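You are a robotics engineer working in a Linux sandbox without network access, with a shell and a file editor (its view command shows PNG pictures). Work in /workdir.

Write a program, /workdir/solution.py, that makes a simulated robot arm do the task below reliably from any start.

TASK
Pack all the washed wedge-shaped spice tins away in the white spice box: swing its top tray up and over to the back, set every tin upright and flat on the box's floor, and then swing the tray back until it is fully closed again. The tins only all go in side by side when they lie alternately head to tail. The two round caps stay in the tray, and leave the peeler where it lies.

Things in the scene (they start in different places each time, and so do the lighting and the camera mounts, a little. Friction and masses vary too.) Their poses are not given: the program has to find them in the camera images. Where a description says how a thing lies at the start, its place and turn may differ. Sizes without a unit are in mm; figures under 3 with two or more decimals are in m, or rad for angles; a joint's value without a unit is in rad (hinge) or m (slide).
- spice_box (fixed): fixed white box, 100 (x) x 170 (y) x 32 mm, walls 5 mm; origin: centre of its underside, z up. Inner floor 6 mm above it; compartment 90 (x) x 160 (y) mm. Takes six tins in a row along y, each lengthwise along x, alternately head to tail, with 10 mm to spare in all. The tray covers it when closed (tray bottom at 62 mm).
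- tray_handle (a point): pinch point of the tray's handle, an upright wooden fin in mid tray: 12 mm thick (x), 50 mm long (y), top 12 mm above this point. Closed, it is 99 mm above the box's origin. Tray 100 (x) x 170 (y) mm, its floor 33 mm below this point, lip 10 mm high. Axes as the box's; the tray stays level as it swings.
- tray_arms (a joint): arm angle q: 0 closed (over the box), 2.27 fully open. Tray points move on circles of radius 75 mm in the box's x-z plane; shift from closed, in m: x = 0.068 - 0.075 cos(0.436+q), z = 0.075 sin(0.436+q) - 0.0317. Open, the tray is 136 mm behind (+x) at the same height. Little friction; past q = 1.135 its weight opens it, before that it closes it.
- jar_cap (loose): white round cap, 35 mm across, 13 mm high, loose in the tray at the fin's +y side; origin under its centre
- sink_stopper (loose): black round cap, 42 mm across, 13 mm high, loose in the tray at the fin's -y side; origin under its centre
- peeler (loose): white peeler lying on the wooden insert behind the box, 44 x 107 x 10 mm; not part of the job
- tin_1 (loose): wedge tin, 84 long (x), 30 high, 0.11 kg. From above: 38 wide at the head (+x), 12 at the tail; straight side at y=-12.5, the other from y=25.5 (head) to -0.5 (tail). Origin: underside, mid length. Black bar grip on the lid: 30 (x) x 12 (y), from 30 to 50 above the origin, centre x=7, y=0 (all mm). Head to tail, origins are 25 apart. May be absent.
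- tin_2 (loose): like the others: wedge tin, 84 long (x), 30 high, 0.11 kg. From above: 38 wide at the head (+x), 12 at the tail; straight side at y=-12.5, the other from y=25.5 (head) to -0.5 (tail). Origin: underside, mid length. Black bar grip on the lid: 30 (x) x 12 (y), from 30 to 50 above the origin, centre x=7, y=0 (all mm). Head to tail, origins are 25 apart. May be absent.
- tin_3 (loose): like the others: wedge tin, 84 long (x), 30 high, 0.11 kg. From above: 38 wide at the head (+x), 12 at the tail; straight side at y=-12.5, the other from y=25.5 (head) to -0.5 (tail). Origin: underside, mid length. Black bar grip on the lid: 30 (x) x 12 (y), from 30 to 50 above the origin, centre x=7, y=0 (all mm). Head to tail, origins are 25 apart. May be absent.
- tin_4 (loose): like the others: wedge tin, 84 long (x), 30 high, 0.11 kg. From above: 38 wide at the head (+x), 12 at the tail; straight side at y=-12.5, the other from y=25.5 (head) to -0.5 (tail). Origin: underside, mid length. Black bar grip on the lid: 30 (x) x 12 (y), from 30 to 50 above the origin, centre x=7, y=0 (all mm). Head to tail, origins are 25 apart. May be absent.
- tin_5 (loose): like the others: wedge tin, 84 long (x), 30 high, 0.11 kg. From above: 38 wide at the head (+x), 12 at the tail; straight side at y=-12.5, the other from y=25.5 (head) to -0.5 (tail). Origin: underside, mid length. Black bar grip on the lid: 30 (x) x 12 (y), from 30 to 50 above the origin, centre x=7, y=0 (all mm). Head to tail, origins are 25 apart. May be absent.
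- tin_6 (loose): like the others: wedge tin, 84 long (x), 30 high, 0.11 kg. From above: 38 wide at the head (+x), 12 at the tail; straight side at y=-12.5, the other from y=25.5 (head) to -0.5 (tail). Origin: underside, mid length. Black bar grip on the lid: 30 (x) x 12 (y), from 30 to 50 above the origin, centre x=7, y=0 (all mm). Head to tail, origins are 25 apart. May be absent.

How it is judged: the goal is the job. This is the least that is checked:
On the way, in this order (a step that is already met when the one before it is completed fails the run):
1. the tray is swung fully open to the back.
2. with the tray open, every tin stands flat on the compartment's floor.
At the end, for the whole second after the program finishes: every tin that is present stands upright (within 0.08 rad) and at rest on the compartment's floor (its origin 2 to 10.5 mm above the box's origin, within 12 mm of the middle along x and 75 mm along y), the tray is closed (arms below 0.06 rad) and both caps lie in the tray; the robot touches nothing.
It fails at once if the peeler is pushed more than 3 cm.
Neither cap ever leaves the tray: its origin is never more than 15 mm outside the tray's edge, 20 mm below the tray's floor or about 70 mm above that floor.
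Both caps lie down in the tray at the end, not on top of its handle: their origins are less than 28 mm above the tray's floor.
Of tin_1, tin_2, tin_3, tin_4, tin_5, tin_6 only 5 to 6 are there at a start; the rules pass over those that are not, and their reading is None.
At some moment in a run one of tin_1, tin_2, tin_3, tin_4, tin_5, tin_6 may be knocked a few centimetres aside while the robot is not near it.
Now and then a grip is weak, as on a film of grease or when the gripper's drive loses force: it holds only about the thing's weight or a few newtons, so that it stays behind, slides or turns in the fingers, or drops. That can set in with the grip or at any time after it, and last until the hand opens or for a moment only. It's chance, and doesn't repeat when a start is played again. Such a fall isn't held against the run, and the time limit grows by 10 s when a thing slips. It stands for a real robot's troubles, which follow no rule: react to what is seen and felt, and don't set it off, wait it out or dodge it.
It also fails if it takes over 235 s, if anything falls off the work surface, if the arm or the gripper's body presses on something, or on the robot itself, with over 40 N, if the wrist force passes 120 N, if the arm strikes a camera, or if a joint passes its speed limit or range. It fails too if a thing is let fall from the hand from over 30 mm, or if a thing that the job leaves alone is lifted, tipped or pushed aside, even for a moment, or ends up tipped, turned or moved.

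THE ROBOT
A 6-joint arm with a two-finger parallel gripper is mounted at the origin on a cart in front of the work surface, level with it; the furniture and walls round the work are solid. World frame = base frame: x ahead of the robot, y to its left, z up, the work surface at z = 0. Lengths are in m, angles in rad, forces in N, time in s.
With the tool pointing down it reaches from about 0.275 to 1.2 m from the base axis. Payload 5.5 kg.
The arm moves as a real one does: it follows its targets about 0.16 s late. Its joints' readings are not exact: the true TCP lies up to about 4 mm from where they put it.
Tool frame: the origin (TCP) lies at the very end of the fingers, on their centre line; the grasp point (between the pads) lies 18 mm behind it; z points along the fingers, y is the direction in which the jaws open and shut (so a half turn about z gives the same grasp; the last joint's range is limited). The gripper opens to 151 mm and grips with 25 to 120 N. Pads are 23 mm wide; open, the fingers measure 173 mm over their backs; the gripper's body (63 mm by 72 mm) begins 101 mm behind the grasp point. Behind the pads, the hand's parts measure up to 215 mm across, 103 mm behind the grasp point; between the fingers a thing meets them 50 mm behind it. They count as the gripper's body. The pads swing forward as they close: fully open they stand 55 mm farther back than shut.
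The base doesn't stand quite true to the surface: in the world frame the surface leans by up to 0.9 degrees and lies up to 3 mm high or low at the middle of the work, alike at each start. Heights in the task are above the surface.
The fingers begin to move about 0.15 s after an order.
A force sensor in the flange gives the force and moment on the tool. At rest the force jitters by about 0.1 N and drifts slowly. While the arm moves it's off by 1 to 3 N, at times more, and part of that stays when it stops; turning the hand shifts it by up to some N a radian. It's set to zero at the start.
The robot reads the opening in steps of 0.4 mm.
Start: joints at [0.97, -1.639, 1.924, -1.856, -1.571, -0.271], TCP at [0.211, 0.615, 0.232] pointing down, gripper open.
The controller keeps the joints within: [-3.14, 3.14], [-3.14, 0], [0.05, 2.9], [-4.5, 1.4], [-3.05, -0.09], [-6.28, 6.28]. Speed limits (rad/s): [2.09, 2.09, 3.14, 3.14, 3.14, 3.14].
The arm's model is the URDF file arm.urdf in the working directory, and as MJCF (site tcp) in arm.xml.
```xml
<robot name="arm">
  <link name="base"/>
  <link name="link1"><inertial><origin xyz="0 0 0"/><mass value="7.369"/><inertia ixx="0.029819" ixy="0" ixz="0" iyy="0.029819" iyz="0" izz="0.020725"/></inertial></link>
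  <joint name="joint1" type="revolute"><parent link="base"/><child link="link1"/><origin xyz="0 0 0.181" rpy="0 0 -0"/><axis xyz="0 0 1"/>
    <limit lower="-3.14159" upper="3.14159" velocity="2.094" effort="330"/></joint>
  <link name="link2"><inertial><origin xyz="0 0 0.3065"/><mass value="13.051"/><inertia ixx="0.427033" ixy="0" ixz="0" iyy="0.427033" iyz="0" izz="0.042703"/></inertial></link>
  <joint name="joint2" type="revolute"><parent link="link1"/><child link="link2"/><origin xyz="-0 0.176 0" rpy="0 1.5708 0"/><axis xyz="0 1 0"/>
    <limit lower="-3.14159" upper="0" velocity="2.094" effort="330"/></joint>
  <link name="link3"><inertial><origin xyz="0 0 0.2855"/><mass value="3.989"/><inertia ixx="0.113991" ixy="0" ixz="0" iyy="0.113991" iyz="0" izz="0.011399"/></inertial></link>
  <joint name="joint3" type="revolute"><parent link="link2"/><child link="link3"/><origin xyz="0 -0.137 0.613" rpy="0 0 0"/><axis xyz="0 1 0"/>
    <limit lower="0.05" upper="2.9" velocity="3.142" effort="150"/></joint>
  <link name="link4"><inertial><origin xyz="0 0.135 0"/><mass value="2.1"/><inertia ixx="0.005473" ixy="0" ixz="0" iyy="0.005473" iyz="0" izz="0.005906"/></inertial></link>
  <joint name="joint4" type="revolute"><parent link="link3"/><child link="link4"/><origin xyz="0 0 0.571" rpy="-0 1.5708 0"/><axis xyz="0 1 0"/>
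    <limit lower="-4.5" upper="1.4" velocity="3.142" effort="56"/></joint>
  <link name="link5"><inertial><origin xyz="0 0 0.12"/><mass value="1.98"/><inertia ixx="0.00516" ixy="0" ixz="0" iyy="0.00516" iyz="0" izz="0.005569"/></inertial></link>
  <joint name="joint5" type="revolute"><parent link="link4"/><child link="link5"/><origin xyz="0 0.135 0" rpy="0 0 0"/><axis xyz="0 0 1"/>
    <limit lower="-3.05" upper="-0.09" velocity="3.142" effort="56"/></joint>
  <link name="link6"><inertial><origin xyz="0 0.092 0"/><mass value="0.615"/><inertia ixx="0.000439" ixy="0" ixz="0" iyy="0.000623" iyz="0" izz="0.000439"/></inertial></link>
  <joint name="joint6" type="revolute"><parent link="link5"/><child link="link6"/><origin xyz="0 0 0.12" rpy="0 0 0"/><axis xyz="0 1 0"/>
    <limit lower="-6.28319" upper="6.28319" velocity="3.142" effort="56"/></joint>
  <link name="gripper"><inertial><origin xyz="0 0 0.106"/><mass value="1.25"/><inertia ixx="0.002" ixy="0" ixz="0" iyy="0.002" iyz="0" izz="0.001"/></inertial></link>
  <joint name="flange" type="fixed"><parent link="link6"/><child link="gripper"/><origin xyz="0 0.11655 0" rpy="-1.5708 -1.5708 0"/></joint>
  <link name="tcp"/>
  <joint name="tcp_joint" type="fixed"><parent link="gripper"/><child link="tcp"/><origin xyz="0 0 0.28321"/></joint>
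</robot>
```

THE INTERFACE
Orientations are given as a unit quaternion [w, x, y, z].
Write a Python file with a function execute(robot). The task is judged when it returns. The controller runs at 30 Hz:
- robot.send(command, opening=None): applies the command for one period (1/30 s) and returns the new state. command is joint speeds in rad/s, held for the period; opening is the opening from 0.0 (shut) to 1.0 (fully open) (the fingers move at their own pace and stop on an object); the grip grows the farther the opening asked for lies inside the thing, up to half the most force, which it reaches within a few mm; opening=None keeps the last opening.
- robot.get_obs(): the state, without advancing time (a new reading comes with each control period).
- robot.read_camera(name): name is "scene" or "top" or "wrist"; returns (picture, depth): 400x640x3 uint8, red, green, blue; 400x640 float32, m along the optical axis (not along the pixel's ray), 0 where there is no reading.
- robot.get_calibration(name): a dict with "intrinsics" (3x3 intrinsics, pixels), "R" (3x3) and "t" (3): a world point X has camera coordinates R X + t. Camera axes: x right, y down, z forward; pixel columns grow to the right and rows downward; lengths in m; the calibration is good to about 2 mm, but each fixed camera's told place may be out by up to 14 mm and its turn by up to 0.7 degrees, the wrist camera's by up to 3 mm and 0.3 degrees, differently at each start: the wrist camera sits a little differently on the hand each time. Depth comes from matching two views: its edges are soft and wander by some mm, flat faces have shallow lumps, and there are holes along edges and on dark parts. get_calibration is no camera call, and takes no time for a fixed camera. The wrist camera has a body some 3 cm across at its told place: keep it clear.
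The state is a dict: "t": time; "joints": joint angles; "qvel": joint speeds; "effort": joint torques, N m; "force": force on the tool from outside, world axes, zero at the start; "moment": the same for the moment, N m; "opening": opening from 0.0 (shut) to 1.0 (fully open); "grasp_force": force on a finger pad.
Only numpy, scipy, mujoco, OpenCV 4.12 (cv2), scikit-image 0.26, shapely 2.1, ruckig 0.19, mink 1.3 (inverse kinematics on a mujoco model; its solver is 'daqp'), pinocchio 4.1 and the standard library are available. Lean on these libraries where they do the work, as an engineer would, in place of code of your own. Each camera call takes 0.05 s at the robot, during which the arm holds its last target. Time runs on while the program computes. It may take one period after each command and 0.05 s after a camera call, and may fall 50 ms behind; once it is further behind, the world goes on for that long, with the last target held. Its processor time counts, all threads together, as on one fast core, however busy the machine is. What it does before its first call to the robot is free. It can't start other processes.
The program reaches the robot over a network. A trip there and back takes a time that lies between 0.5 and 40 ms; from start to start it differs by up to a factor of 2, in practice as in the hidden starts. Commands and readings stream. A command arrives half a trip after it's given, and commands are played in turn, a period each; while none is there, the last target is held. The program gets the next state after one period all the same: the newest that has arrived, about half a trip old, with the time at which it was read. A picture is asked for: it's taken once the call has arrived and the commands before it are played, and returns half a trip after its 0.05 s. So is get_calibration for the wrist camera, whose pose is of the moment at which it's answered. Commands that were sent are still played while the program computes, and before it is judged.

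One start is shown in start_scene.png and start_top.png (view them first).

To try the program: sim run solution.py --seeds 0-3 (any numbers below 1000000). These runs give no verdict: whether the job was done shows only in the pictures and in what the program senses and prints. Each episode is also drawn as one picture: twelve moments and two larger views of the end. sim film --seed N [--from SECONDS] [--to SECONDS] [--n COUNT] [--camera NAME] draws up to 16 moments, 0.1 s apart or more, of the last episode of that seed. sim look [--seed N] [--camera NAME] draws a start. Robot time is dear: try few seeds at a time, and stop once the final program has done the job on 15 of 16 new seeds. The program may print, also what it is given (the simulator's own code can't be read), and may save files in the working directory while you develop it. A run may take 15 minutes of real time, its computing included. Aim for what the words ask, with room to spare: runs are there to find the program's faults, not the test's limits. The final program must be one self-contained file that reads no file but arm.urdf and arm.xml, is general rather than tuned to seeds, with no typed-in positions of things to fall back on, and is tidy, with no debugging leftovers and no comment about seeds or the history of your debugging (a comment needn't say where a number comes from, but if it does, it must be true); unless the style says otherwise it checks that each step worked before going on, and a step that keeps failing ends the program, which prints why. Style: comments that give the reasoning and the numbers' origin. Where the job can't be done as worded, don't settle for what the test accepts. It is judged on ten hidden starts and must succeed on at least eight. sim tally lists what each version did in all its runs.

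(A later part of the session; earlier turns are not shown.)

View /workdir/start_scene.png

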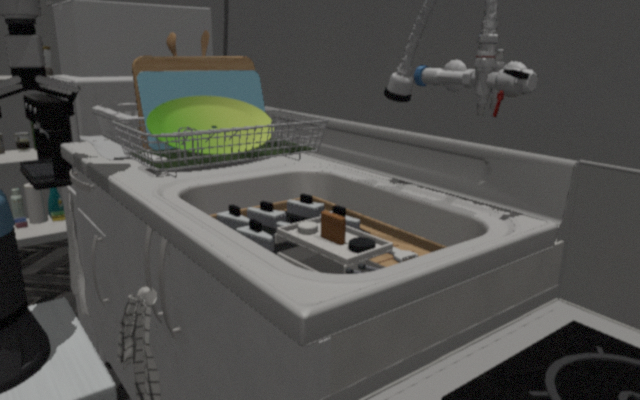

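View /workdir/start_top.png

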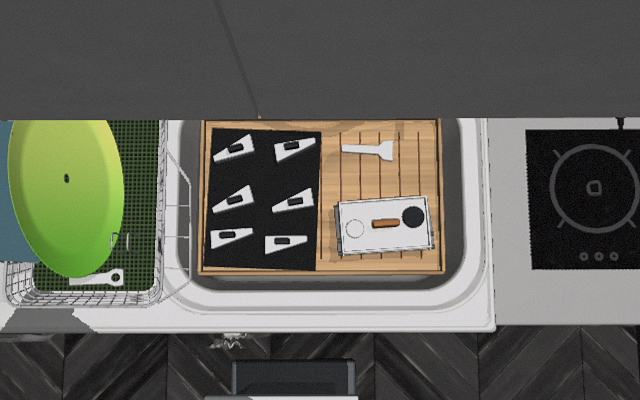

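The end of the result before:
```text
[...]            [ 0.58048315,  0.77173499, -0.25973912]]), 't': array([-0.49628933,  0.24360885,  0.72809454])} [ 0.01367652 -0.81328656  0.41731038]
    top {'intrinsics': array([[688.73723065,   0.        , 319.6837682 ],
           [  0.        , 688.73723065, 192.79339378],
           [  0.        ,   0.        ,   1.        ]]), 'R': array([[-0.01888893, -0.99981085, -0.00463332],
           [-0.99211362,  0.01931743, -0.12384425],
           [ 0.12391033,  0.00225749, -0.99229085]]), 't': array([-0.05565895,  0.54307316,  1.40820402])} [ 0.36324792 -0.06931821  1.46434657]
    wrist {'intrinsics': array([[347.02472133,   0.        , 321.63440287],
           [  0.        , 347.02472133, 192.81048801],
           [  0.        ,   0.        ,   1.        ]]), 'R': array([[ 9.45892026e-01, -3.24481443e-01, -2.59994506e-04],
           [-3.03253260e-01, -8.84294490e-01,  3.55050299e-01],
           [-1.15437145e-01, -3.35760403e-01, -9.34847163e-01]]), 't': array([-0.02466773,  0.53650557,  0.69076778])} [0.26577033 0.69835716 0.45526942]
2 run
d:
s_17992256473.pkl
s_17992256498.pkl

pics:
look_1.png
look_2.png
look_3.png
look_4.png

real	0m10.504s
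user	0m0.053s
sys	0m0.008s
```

```bash
cd /workdir; cat > ut.py <<'E'
import numpy as np, pickle, cv2, glob
np.set_printoptions(precision=4,suppress=True,linewidth=200)
def cloud(d,c):
    K=c['intrinsics'];v,u=np.mgrid[:400,:640]
    P=np.stack([(u-K[0,2])/K[0,0]*d,(v-K[1,2])/K[1,1]*d,d],-1)
    return (P-c['t'])@c['R']
def cm(z,lo,hi,valid=None):
    im=cv2.applyColorMap(np.clip((z-lo)/(hi-lo)*255,0,255).astype(np.uint8),cv2.COLORMAP_TURBO)
    if valid is not None: im[~valid]=0
    return im
E
cat > a0.py <<'E'
from ut import *
import mujoco
D=pickle.load(open(sorted(glob.glob('d/s_*'))[0],'rb'))
im,d,c=D['top'];P=cloud(d,c)
a=cm(P[...,2],-.05,.25,d>0)
b=cm(P[...,2],-.02,.12,d>0)[100:300,160:480]
im2,d2,c2=D['scene'];P2=cloud(d2,c2)
im3,d3,c3=D['wrist']
cv2.imwrite('pics/a.png',np.vstack([np.hstack([a,cv2.resize(b,None,fx=2,fy=2,interpolation=0)]),np.hstack([cm(P2[...,2],0,.8,d2>0),cm(d3,0,.4,d3>0)])]))
for uv in [(320,180),(250,175),(384,223),(370,210),(320,300),(320,320),(320,60),(320,115),(480,200),(175,200),(200,200),(440,200),(320,272),(320,122),(60,150),(20,150),(150,150),(560,280)]:
    print(uv,P[uv[1],uv[0]])
for uv in [(400,95),(402,75),(440,75),(487,100),(498,105),(520,75),(487,20),(425,10),(450,140),(560,170),(200,60),(200,110),(320,125),(130,20)]:
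    print('s',uv,P2[uv[1],uv[0]],d2[uv[1],uv[0]])
m=mujoco.MjModel.from_xml_path('arm.xml');da=mujoco.MjData(m);da.qpos[:]=D['obs']['joints'];mujoco.mj_forward(m,da)
R=da.site_xmat[0].reshape(3,3);p=da.site_xpos[0];print(R,p)
print(R.T@c3['R'].T, R.T@(-c3['R'].T@c3['t']-p))
Q=(cloud(d3,c3)-p)@R
for uv in [(122,240),(422,240),(60,280),(460,280),(100,330),(400,330),(230,360)]: print(uv,Q[uv[1],uv[0]],d3[uv[1],uv[0]])
E
python3 a0.py
```

View /workdir/pics/a.png

```text
(320, 180) [ 0.5594 -0.0673  0.1001]
(250, 175) [0.5751 0.0746 0.0815]
(384, 223) [ 0.47   -0.1919  0.1088]
(370, 210) [ 0.499  -0.167   0.0813]
(320, 300) [ 0.3242 -0.0632  0.1708]
(320, 320) [ 0.2875 -0.0625  0.169 ]
(320, 60) [ 0.5515 -0.0705  0.8858]
(320, 115) [ 0.6984 -0.0699  0.0747]
(480, 200) [ 0.5055 -0.3694  0.1683]
(175, 200) [0.5141 0.2034 0.1903]
(200, 200) [0.5244 0.1738 0.0944]
(440, 200) [ 0.5151 -0.3065  0.0949]
(320, 272) [ 0.3772 -0.0636  0.0277]
(320, 122) [ 0.6828 -0.0696  0.0784]
(60, 150) [0.6    0.3953 0.2564]
(20, 150) [0.592  0.4454 0.3046]
(150, 150) [0.6083 0.2494 0.1973]
(560, 280) [ 0.3514 -0.5618  0.0197]
s (400, 95) [ 0.7988 -0.0612  0.3461] 1.0546317
s (402, 75) [ 0.7755 -0.0875  0.3876] 1.010002
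s (440, 75) [ 0.7952 -0.1671  0.3881] 0.95994216
s (487, 100) [ 0.8414 -0.2421  0.3425] 0.94074
s (498, 105) [ 0.8548 -0.2572  0.3334] 0.93921405
s (520, 75) [ 0.7715 -0.3477  0.391 ] 0.80606997
s (487, 20) [ 0.78   -0.2733  0.4792] 0.8454592
s (425, 10) [ 0.8544 -0.0713  0.5147] 1.0353285
s (450, 140) [ 0.8363 -0.1663  0.2598] 1.0176944
s (560, 170) [ 0.8324 -0.3983  0.236 ] 0.842661
s (200, 60) [0.6081 0.4884 0.4239] 1.3479242
s (200, 110) [0.5582 0.4004 0.3011] 1.2828875
s (320, 125) [0.821  0.244  0.2547] 1.326816
s (130, 20) [0.5619 0.8839 0.5499] 1.5935762
[[ 0.3239  0.9461 -0.    ]
 [ 0.9461 -0.3239 -0.    ]
 [-0.     -0.     -1.    ]] [0.2105 0.615  0.232 ]
[[-0.0007 -0.9348 -0.355 ]
 [ 1.     -0.0005 -0.0005]
 [ 0.0003 -0.355   0.9348]] [ 0.0968  0.0253 -0.2233]
(122, 240) [ 0.0101 -0.0783 -0.0639] 0.17979975
(422, 240) [ 0.0103  0.0771 -0.0642] 0.17935458
(60, 280) [ 0.0119 -0.0834 -0.1016] 0.1439687
(460, 280) [ 0.0123  0.0823 -0.1022] 0.14311273
(100, 330) [ 0.0199 -0.0426 -0.139 ] 0.10614731
(400, 330) [ 0.0194  0.0493 -0.1385] 0.10673774
(230, 360) [ 0.0162 -0.0012 -0.1469] 0.10004887
```

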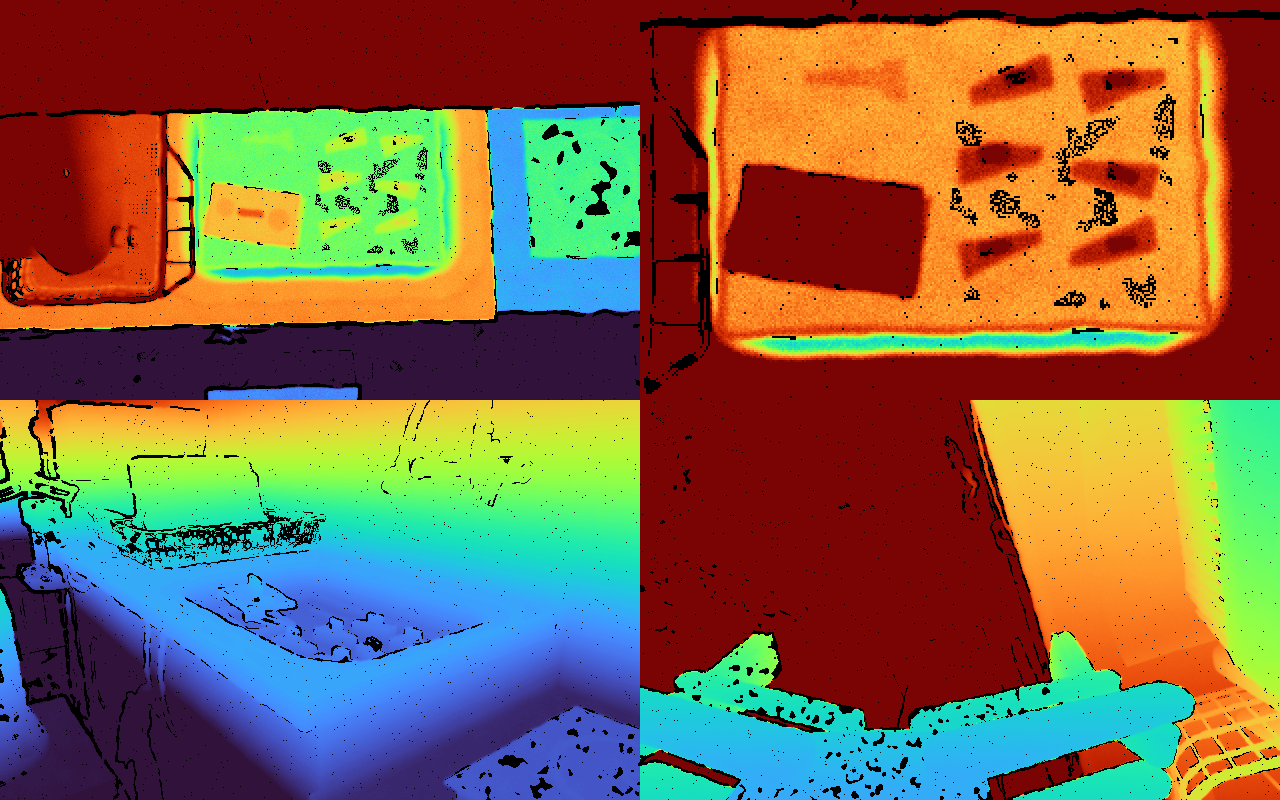

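```bash
cd /workdir; cat > a1.py <<'E'
from ut import *
import mujoco
D=pickle.load(open(sorted(glob.glob('d/s_*'))[0],'rb'))
Ps=[];Cs=[]
for n in ['scene','top','wrist']:
    im,d,c=D[n];P=cloud(d,c);Ps.append(P[d>0]);Cs.append(im[d>0][:,::-1])
P=np.vstack(Ps);C=np.vstack(Cs)
def view(P,C,ax,lo,hi,s=600,col=None):
    W=int((hi[0]-lo[0])*s);H=int((hi[1]-lo[1])*s);im=np.full((H,W,3),255,np.uint8)
    u=((P[:,ax[0]]-lo[0])*s).astype(int);v=H-1-((P[:,ax[1]]-lo[1])*s).astype(int);k=(u>=0)&(u<W)&(v>=0)&(v<H)
    im[v[k],u[k]]=C[k]
    for g in np.arange(np.ceil(lo[0]*10),hi[0]*10):
        x=int((g/10-lo[0])*s);cv2.line(im,(x,0),(x,H),(255,200,200));cv2.putText(im,'%.1f'%(g/10),(x,H-3),0,.35,(0,0,255))
    for g in np.arange(np.ceil(lo[1]*10),hi[1]*10):
        y=H-1-int((g/10-lo[1])*s);cv2.line(im,(0,y),(W,y),(255,200,200));cv2.putText(im,'%.1f'%(g/10),(0,y),0,.35,(0,0,255))
    return im
k=(abs(P[:,1]+.05)<.45)
a=view(P[k],C[k],(0,2),(0,-.1),(1,1.2))
o=np.argsort(P[:,2]);P=P[o];k=P[:,2]<.75
b=view(P[k],cm(P[k,2][:,None],0,.7)[:,0],(1,0),(-.6,-.1),(1,1.2))
cv2.imwrite('pics/a.png',np.hstack([a,b]))
im,d,c=D['top'];P=cloud(d,c)
for v in range(0,120,8):print(v,P[v,320])
m=mujoco.MjModel.from_xml_path('arm.xml');da=mujoco.MjData(m);da.qpos[:]=D['obs']['joints'];mujoco.mj_forward(m,da);print(da.xpos)
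E
python3 a1.py
```

View /workdir/pics/a.png

```text
0 [ 0.5537 -0.071   1.0102]
8 [ 0.5545 -0.071   0.994 ]
16 [ 0.5541 -0.0709  0.9801]
24 [ 0.5532 -0.0708  0.9666]
32 [ 0.5523 -0.0708  0.9522]
40 [ 0.5516 -0.0707  0.936 ]
48 [ 0.5517 -0.0706  0.9168]
56 [ 0.5521 -0.0705  0.8949]
64 [ 0.5505 -0.0704  0.8778]
72 [ 0.5502 -0.0703  0.8553]
80 [ 0.5504 -0.0702  0.8291]
88 [ 0.551  -0.0701  0.7995]
96 [ 0.5511 -0.07    0.769 ]
104 [ 0.5547 -0.0698  0.7219]
112 [ 0.7036 -0.07    0.0795]
[[ 0.      0.      0.    ]
 [ 0.      0.      0.181 ]
 [-0.1452  0.0995  0.181 ]
 [-0.0557 -0.0123  0.7926]
 [ 0.254   0.4397  0.6318]
 [ 0.1427  0.516   0.6318]
 [ 0.2105  0.615   0.6318]
 [ 0.2105  0.615   0.5152]]
```

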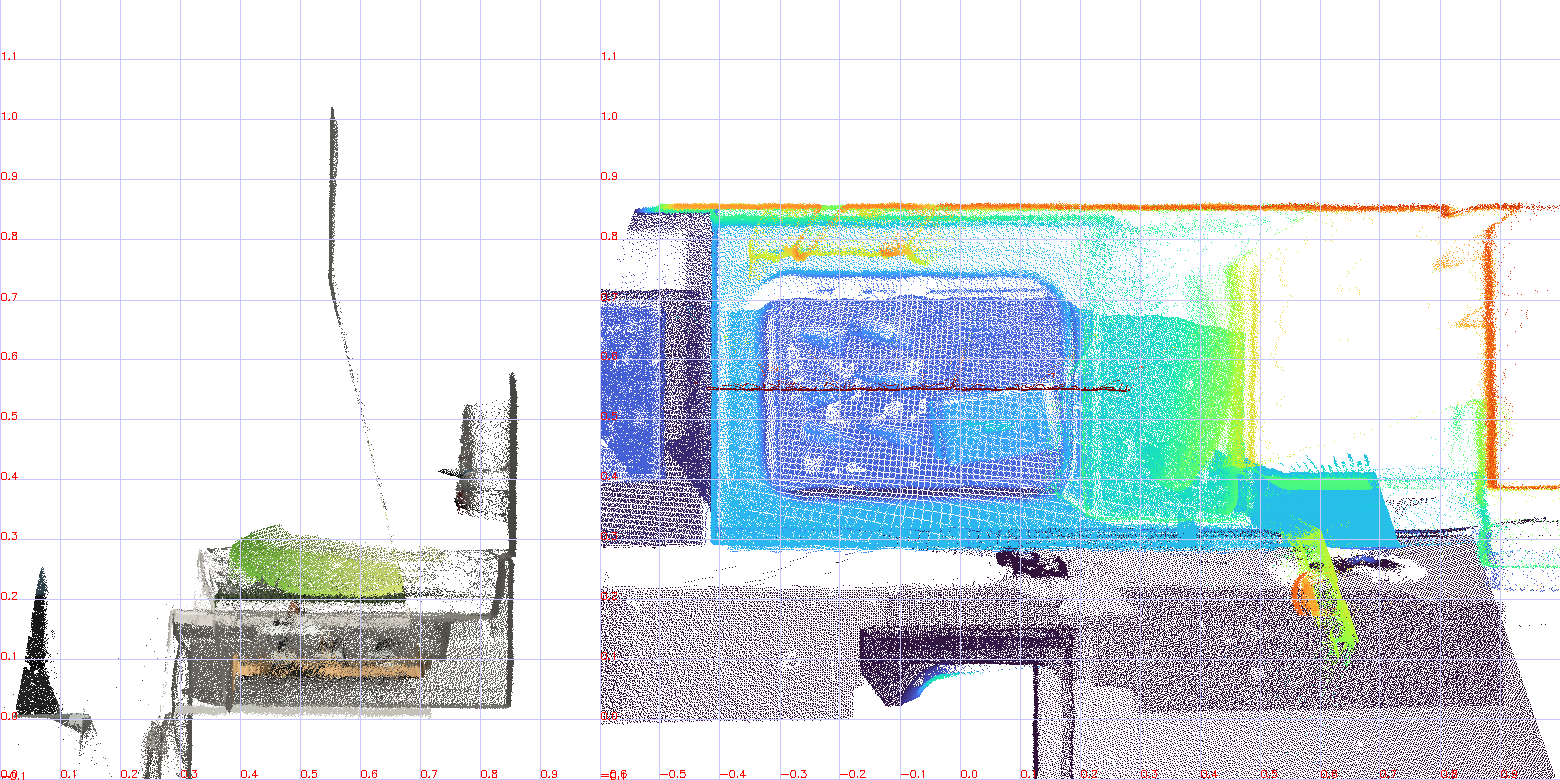

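```bash
cd /workdir; cat > base.py <<'E'
import numpy as np, pickle, time, cv2, mujoco, mink, ruckig
from scipy.spatial.transform import Rotation as Rot
DT=1/30
def tool_R(yaw):
    c,s=np.cos(yaw),np.sin(yaw)
    return np.array([[c,s,0],[s,-c,0],[0,0,-1.]])
def cloud(d,c):
    K=c['intrinsics'];v,u=np.mgrid[:400,:640]
    P=np.stack([(u-K[0,2])/K[0,0]*d,(v-K[1,2])/K[1,1]*d,d],-1)
    return (P-c['t'])@c['R']
model=mujoco.MjModel.from_xml_path('arm.xml')
class Arm:
    def __init__(s,robot):
        s.r=robot; s.cfg=mink.Configuration(model); s.task=mink.FrameTask('tcp','site',1.,1.)
        s.data=mujoco.MjData(model)
        s.o=robot.get_obs(); s.q=s.o['joints'].copy(); s.cfg.update(s.q)
        p,R=s.fk(s.q); s.pose=np.r_[p,np.arctan2(R[1,0],R[0,0])]; s.log=[]; s.shots=[]; s.op=None
    def fk(s,q):
        s.data.qpos[:]=q; mujoco.mj_kinematics(model,s.data); return s.data.site_xpos[0].copy(),s.data.site_xmat[0].reshape(3,3).copy()
    def step(s,pose):
        s.task.set_target(mink.SE3.from_rotation_and_translation(mink.SO3.from_matrix(tool_R(pose[3])),pose[:3]))
        for _ in range(2): s.cfg.integrate_inplace(mink.solve_ik(s.cfg,[s.task],1.,'daqp',damping=1e-9),1.)
        v=(s.cfg.q-s.q)/DT; s.q=s.cfg.q.copy(); s.pose=np.array(pose)
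        s.o=s.r.send(v,s.op)
        s.log.append(np.r_[s.o['t'],s.pose,s.fk(s.o['joints'])[0],s.o['force'],s.o['moment'],s.o['opening'],s.o['grasp_force']])
    def wait(s,t):
        for _ in range(int(round(t/DT))): s.step(s.pose)
    def move(s,goal,v=.3):
        i=ruckig.InputParameter(4);i.current_position=list(s.pose);i.target_position=list(goal)
        i.max_velocity=[v]*3+[1.6];i.max_acceleration=[.8]*3+[4];i.max_jerk=[5]*3+[25];i.synchronization=ruckig.Synchronization.Phase
        T=ruckig.Trajectory(4);ruckig.Ruckig(4).calculate(i,T)
        for t in np.arange(DT,T.duration+DT,DT): s.step(np.array(T.at_time(min(t,T.duration))[0]))
    def shot(s,n='wrist'):
        s.wait(.5); im,d=s.r.read_camera(n);c=s.r.get_calibration(n); s.shots.append((im,d,c,s.o,s.pose.copy())); return im,d,c
E
cat base.py > p1.py; cat >> p1.py <<'E'
def execute(robot):
    a=Arm(robot)
    im,d,c=a.shot('top');P=cloud(d,c);hsv=cv2.cvtColor(im,cv2.COLOR_RGB2HSV)
    wood=(hsv[...,0]>5)&(hsv[...,0]<25)&(hsv[...,1]>70)&(d>0)
    z0=np.median(P[wood,2]);pl=wood&(abs(P[...,2]-z0)<.015)
    lo,hi=np.percentile(P[pl],[2,98],axis=0)
    fin=wood&(P[...,2]>z0+.08)&(P[...,2]<z0+.13)&(P[...,:2]>lo[:2]).all(-1)&(P[...,:2]<hi[:2]).all(-1)
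    f=np.median(P[fin],0);print(z0,lo,hi,f,fin.sum())
    ym=(lo[1]+hi[1])/2; ymat=ym-np.sign(f[1]-ym)*.11
    a.move(a.pose+[0,0,.12,0])
    a.move([.40,ym,.35,0]); a.shot()
    a.move([.42,f[1],.25,0]); a.shot()
    a.op=.2
    a.move([.44,f[1],.225,0]); a.shot()
    a.move([.46,f[1],.22,-np.pi/2]); a.shot()
    a.move([.46,f[1],.22,-np.pi]); a.shot()
    a.move([.52,ymat,.20,-np.pi/2]); a.shot()
    a.op=.08;a.wait(.6);a.shot()
    a.op=0.;a.wait(.6);a.shot(); a.shot('scene')
    pickle.dump((a.shots,np.array(a.log)),open('d/p1.pkl','wb'))
E
time sim run p1.py --seeds 1; cat > a2.py <<'E'
from ut import *
S,L=pickle.load(open('d/p1.pkl','rb'))
for k,ids in enumerate([(1,2,3),(4,5,6),(7,8,9)]):
  cv2.imwrite('pics/a%d.png'%k,np.vstack([np.hstack([S[i][0][...,::-1],cm(cloud(S[i][1],S[i][2])[...,2],.06,.26,S[i][1]>0)]) for i in ids]))
for s in S: print(s[3]['t'],s[3]['opening'],s[3]['force'],s[4])
print(L[::8,[0,1,2,3,5,6,7,8,9,10,14,15]])
E
python3 a2.py
```

```text
seed 1: ran (18.13 s, 0.06 s of it while the program computed)
  peaks (forces smoothed over 0.04 s; joint_speed as a share of its limit): {'wrist_N': 1.71, 'joint_speed': 0.64}
  printed:
    0.0820458707125699 [ 0.39024881 -0.31388215  0.07149807] [0.69993049 0.1700521  0.09547636] [0.48711111 0.06161762 0.1859636 ] 209
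seed 1 drawn, picture: /workdir/pics/film_3_1.png
1 run
0.5 1.0001458885941645 [ 0.1169 -0.0169  0.1847] [0.2105 0.615  0.232  1.241 ]
4.85 1.0001458885941645 [-4.3984  0.4073 -0.1204] [ 0.4    -0.0719  0.35    0.    ]
6.4 1.0001458885941645 [-4.8505 -0.1603  0.1585] [0.42   0.0616 0.25   0.    ]
7.5167 0.20053050397877986 [-5.128  -0.1329  0.3662] [0.44   0.0616 0.225  0.    ]
9.6333 0.20053050397877986 [-5.6449  5.8661 -0.0676] [ 0.46    0.0616  0.22   -1.5708]
11.7583 0.20053050397877986 [0.0261 6.5138 0.0932] [ 0.46    0.0616  0.22   -3.1416]
13.875 0.20053050397877986 [-5.2972  5.8734 -0.0692] [ 0.52   -0.1819  0.2    -1.5708]
15.025 0.08021220159151195 [-5.3702  5.889  -0.2512] [ 0.52   -0.1819  0.2    -1.5708]
16.175 0.0 [-5.4551  5.8582 -0.263 ] [ 0.52   -0.1819  0.2    -1.5708]
16.725 -0.0 [-5.625   6.0364 -0.2133] [ 0.52   -0.1819  0.2    -1.5708]
[[ 0.0333  0.2105  0.615   0.232   0.2105  0.615   0.232  -0.0521 -0.0405  0.0929  1.0001  0.    ]
 [ 0.3     0.2105  0.615   0.232   0.2105  0.615   0.232  -0.1309 -0.1185 -0.0366  1.0001  0.    ]
 [ 0.6167  0.2105  0.615   0.2322  0.2105  0.615   0.232  -0.0059 -0.0474  0.0637  1.0001  0.    ]
 [ 0.8833  0.2105  0.615   0.2585  0.2104  0.6148  0.2391 -0.3094  0.3799 -1.7611  1.0001  0.    ]
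 [ 1.15    0.2105  0.615   0.3218  0.2106  0.6151  0.2861 -1.3533 -0.5823 -2.3904  1.0001  0.    ]
 [ 1.4167  0.2105  0.615   0.3515  0.2108  0.6153  0.3392  0.8407  0.1936  0.797   1.0001  0.    ]
 [ 1.6833  0.2116  0.6111  0.352   0.2107  0.6148  0.3516 -0.0637  0.5622 -0.2929  1.0001  0.    ]
 [ 1.95    0.2245  0.5644  0.3519  0.2161  0.5949  0.3518  0.8586  2.7314 -0.676   1.0001  0.    ]
 [ 2.2167  0.2463  0.4852  0.3516  0.2346  0.5298  0.3521  0.9496  0.7381 -1.42    1.0001  0.    ]
 [ 2.4833  0.2684  0.4052  0.3514  0.2567  0.4504  0.3519  0.1645  0.1425 -0.7528  1.0001  0.    ]
 [ 2.75    0.2904  0.3252  0.3512  0.2788  0.3703  0.3516 -1.6448 -0.7314  2.171   1.0001  0.    ]
 [ 3.0167  0.3125  0.2452  0.3509  0.301   0.2904  0.3514 -1.8511 -0.6965 -0.6452  1.0001  0.    ]
 [ 3.2833  0.3346  0.1652  0.3507  0.3231  0.2105  0.351  -1.8531  0.4869 -1.028   1.0001  0.    ]
 [ 3.55    0.3566  0.0852  0.3505  0.3451  0.1307  0.3507 -3.8888  0.462  -1.2521  1.0001  0.    ]
 [ 3.8167  0.3787  0.0052  0.3502  0.3671  0.0509  0.3504 -2.4091  0.088  -0.6519  1.0001  0.    ]
 [ 4.0833  0.3963 -0.0584  0.35    0.3881 -0.0257  0.3502 -4.0126 -1.0365 -0.0771  1.0001  0.    ]
 [ 4.35    0.4    -0.0719  0.35    0.3987 -0.0669  0.3499 -4.0492 -0.7687  0.3397  1.0001  0.    ]
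 [ 4.6167  0.4    -0.0719  0.35    0.4    -0.0718  0.35   -4.4539  0.1591 -0.1225  1.0001  0.    ]
 [ 4.9333  0.4    -0.0719  0.35    0.4    -0.0719  0.35   -4.6243  0.3879  0.0189  1.0001  0.    ]
 [ 5.2     0.403  -0.0517  0.3349  0.4009 -0.0673  0.3466 -4.8176 -1.0009  1.2282  1.0001  0.    ]
 [ 5.4667  0.4128  0.0135  0.286   0.4078 -0.0249  0.3147 -4.8875 -0.9182  0.6574  1.0001  0.    ]
 [ 5.7333  0.4195  0.0582  0.2525  0.4167  0.0371  0.2681 -4.9567  2.6058 -0.8898  1.0001  0.    ]
 [ 6.      0.42    0.0616  0.25    0.4196  0.0602  0.251  -5.4275 -0.407   0.1421  1.0001  0.    ]
 [ 6.2667  0.42    0.0616  0.25    0.42    0.0616  0.2501 -4.8673 -0.0371  0.0619  1.0001  0.    ]
 [ 6.5833  0.4216  0.0616  0.248   0.4201  0.0616  0.25   -5.0392 -0.0823  0.3517  1.0001  0.    ]
 [ 6.85    0.4381  0.0616  0.2274  0.4292  0.0616  0.2389 -4.8373  0.7077 -0.43    0.7871  0.    ]
 [ 7.1167  0.44    0.0616  0.225   0.4391  0.0616  0.2258 -5.0445  0.5265  0.0417  0.4637  0.    ]
 [ 7.3833  0.44    0.0616  0.225   0.44    0.0616  0.225  -4.9502 -0.0806  0.3418  0.2005  0.    ]
 [ 7.7     0.4401  0.0616  0.225   0.44    0.0616  0.225  -4.9232 -0.2684  0.3536  0.2005  0.    ]
 [ 7.9667  0.4427  0.0616  0.2243  0.441   0.0616  0.2247 -4.2103  0.4432  0.5387  0.2005  0.    ]
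 [ 8.2333  0.4479  0.0616  0.223   0.4449  0.0616  0.2238 -6.4393  1.9493 -0.7154  0.2005  0.    ]
 [ 8.5     0.4533  0.0616  0.2217  0.4502  0.0616  0.2224 -6.2689  2.6713 -0.5592  0.2005  0.    ]
 [ 8.7667  0.4582  0.0616  0.2204  0.4556  0.0616  0.2211 -5.5998  4.3165 -0.0339  0.2005  0.    ]
 [ 9.0333  0.46    0.0616  0.22    0.4592  0.0616  0.2202 -5.7909  4.8634 -0.4269  0.2005  0.    ]
 [ 9.3     0.46    0.0616  0.22    0.4599  0.0616  0.22   -5.7245  5.9629  0.1615  0.2005  0.    ]
 [ 9.5667  0.46    0.0616  0.22    0.46    0.0616  0.22   -5.7735  5.6005  0.1264  0.2005  0.    ]
 [ 9.8917  0.46    0.0616  0.22    0.46    0.0616  0.22   -5.7899  5.5631  0.0175  0.2005  0.    ]
 [10.1583  0.46    0.0616  0.22    0.46    0.0616  0.22   -5.8004  5.6031  0.789   0.2005  0.    ]
 [10.425   0.46    0.0616  0.22    0.46    0.0616  0.22   -4.4826  6.6243  0.6235  0.2005  0.    ]
 [10.6917  0.46    0.0616  0.22    0.46    0.0616  0.22   -3.077   6.1625 -0.0731  0.2005  0.    ]
 [10.9583  0.46    0.0616  0.22    0.46    0.0616  0.22   -1.258   7.4513  1.9336  0.2005  0.    ]
 [11.225   0.46    0.0616  0.22    0.46    0.0616  0.22   -0.6555  6.716   0.1008  0.2005  0.    ]
 [11.4917  0.46    0.0616  0.22    0.46    0.0616  0.22   -0.0532  6.4222 -0.0642  0.2005  0.    ]
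 [11.7583  0.46    0.0616  0.22    0.46    0.0616  0.22    0.0261  6.5138  0.0932  0.2005  0.    ]
 [12.075   0.4628  0.0502  0.2191  0.4605  0.0595  0.2199  0.2752  7.9271 -0.7663  0.2005  0.    ]
 [12.3417  0.4755 -0.0012  0.2148  0.4679  0.0306  0.2175  0.3362  7.27   -0.3849  0.2005  0.    ]
 [12.6083  0.4918 -0.0674  0.2094  0.483  -0.0299  0.2125 -2.2812  8.1107  0.4025  0.2005  0.    ]
 [12.875   0.508  -0.1331  0.204   0.4993 -0.0958  0.2072 -2.904   6.5499 -0.517   0.2005  0.    ]
 [13.1417  0.5186 -0.1761  0.2005  0.5136 -0.155   0.2023 -4.7536  7.6676  1.2064  0.2005  0.    ]
 [13.4083  0.52   -0.1819  0.2     0.5195 -0.1798  0.2002 -5.5529  4.8259 -0.4307  0.2005  0.    ]
 [13.675   0.52   -0.1819  0.2     0.5199 -0.1819  0.2    -5.4366  5.7571  0.0108  0.2005  0.    ]
 [13.9917  0.52   -0.1819  0.2     0.52   -0.1819  0.2    -5.1889  5.9805 -0.2222  0.2005  0.    ]
 [14.2583  0.52   -0.1819  0.2     0.52   -0.1819  0.2    -5.4301  5.8104 -0.2288  0.0802  0.    ]
 [14.525   0.52   -0.1819  0.2     0.52   -0.1819  0.2    -5.5729  6.0775 -0.2893  0.0802  0.    ]
 [14.7917  0.52   -0.1819  0.2     0.52   -0.1819  0.2    -5.3572  5.9221 -0.216   0.0802  0.    ]
 [15.1083  0.52   -0.1819  0.2     0.52   -0.1819  0.2    -5.3479  5.95   -0.3989  0.0802  0.    ]
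 [15.375   0.52   -0.1819  0.2     0.52   -0.182   0.2    -5.4282  5.899  -0.2779  0.      0.    ]
 [15.6417  0.52   -0.1819  0.2     0.52   -0.1819  0.2    -5.4635  6.004  -0.2497  0.      0.    ]
 [15.9083  0.52   -0.1819  0.2     0.52   -0.1819  0.2    -5.4322  6.2599 -0.3078  0.      0.    ]
 [16.175   0.52   -0.1819  0.2     0.52   -0.1819  0.2    -5.4551  5.8582 -0.263   0.      0.    ]
 [16.4917  0.52   -0.1819  0.2     0.52   -0.1819  0.2    -5.6282  6.0982 -0.0303 -0.      0.    ]]

real	0m46.982s
user	0m0.059s
sys	0m0.016s
```

View /workdir/pics/a0.png

View /workdir/pics/a1.png

View /workdir/pics/a2.png

View /workdir/pics/film_3_1.png

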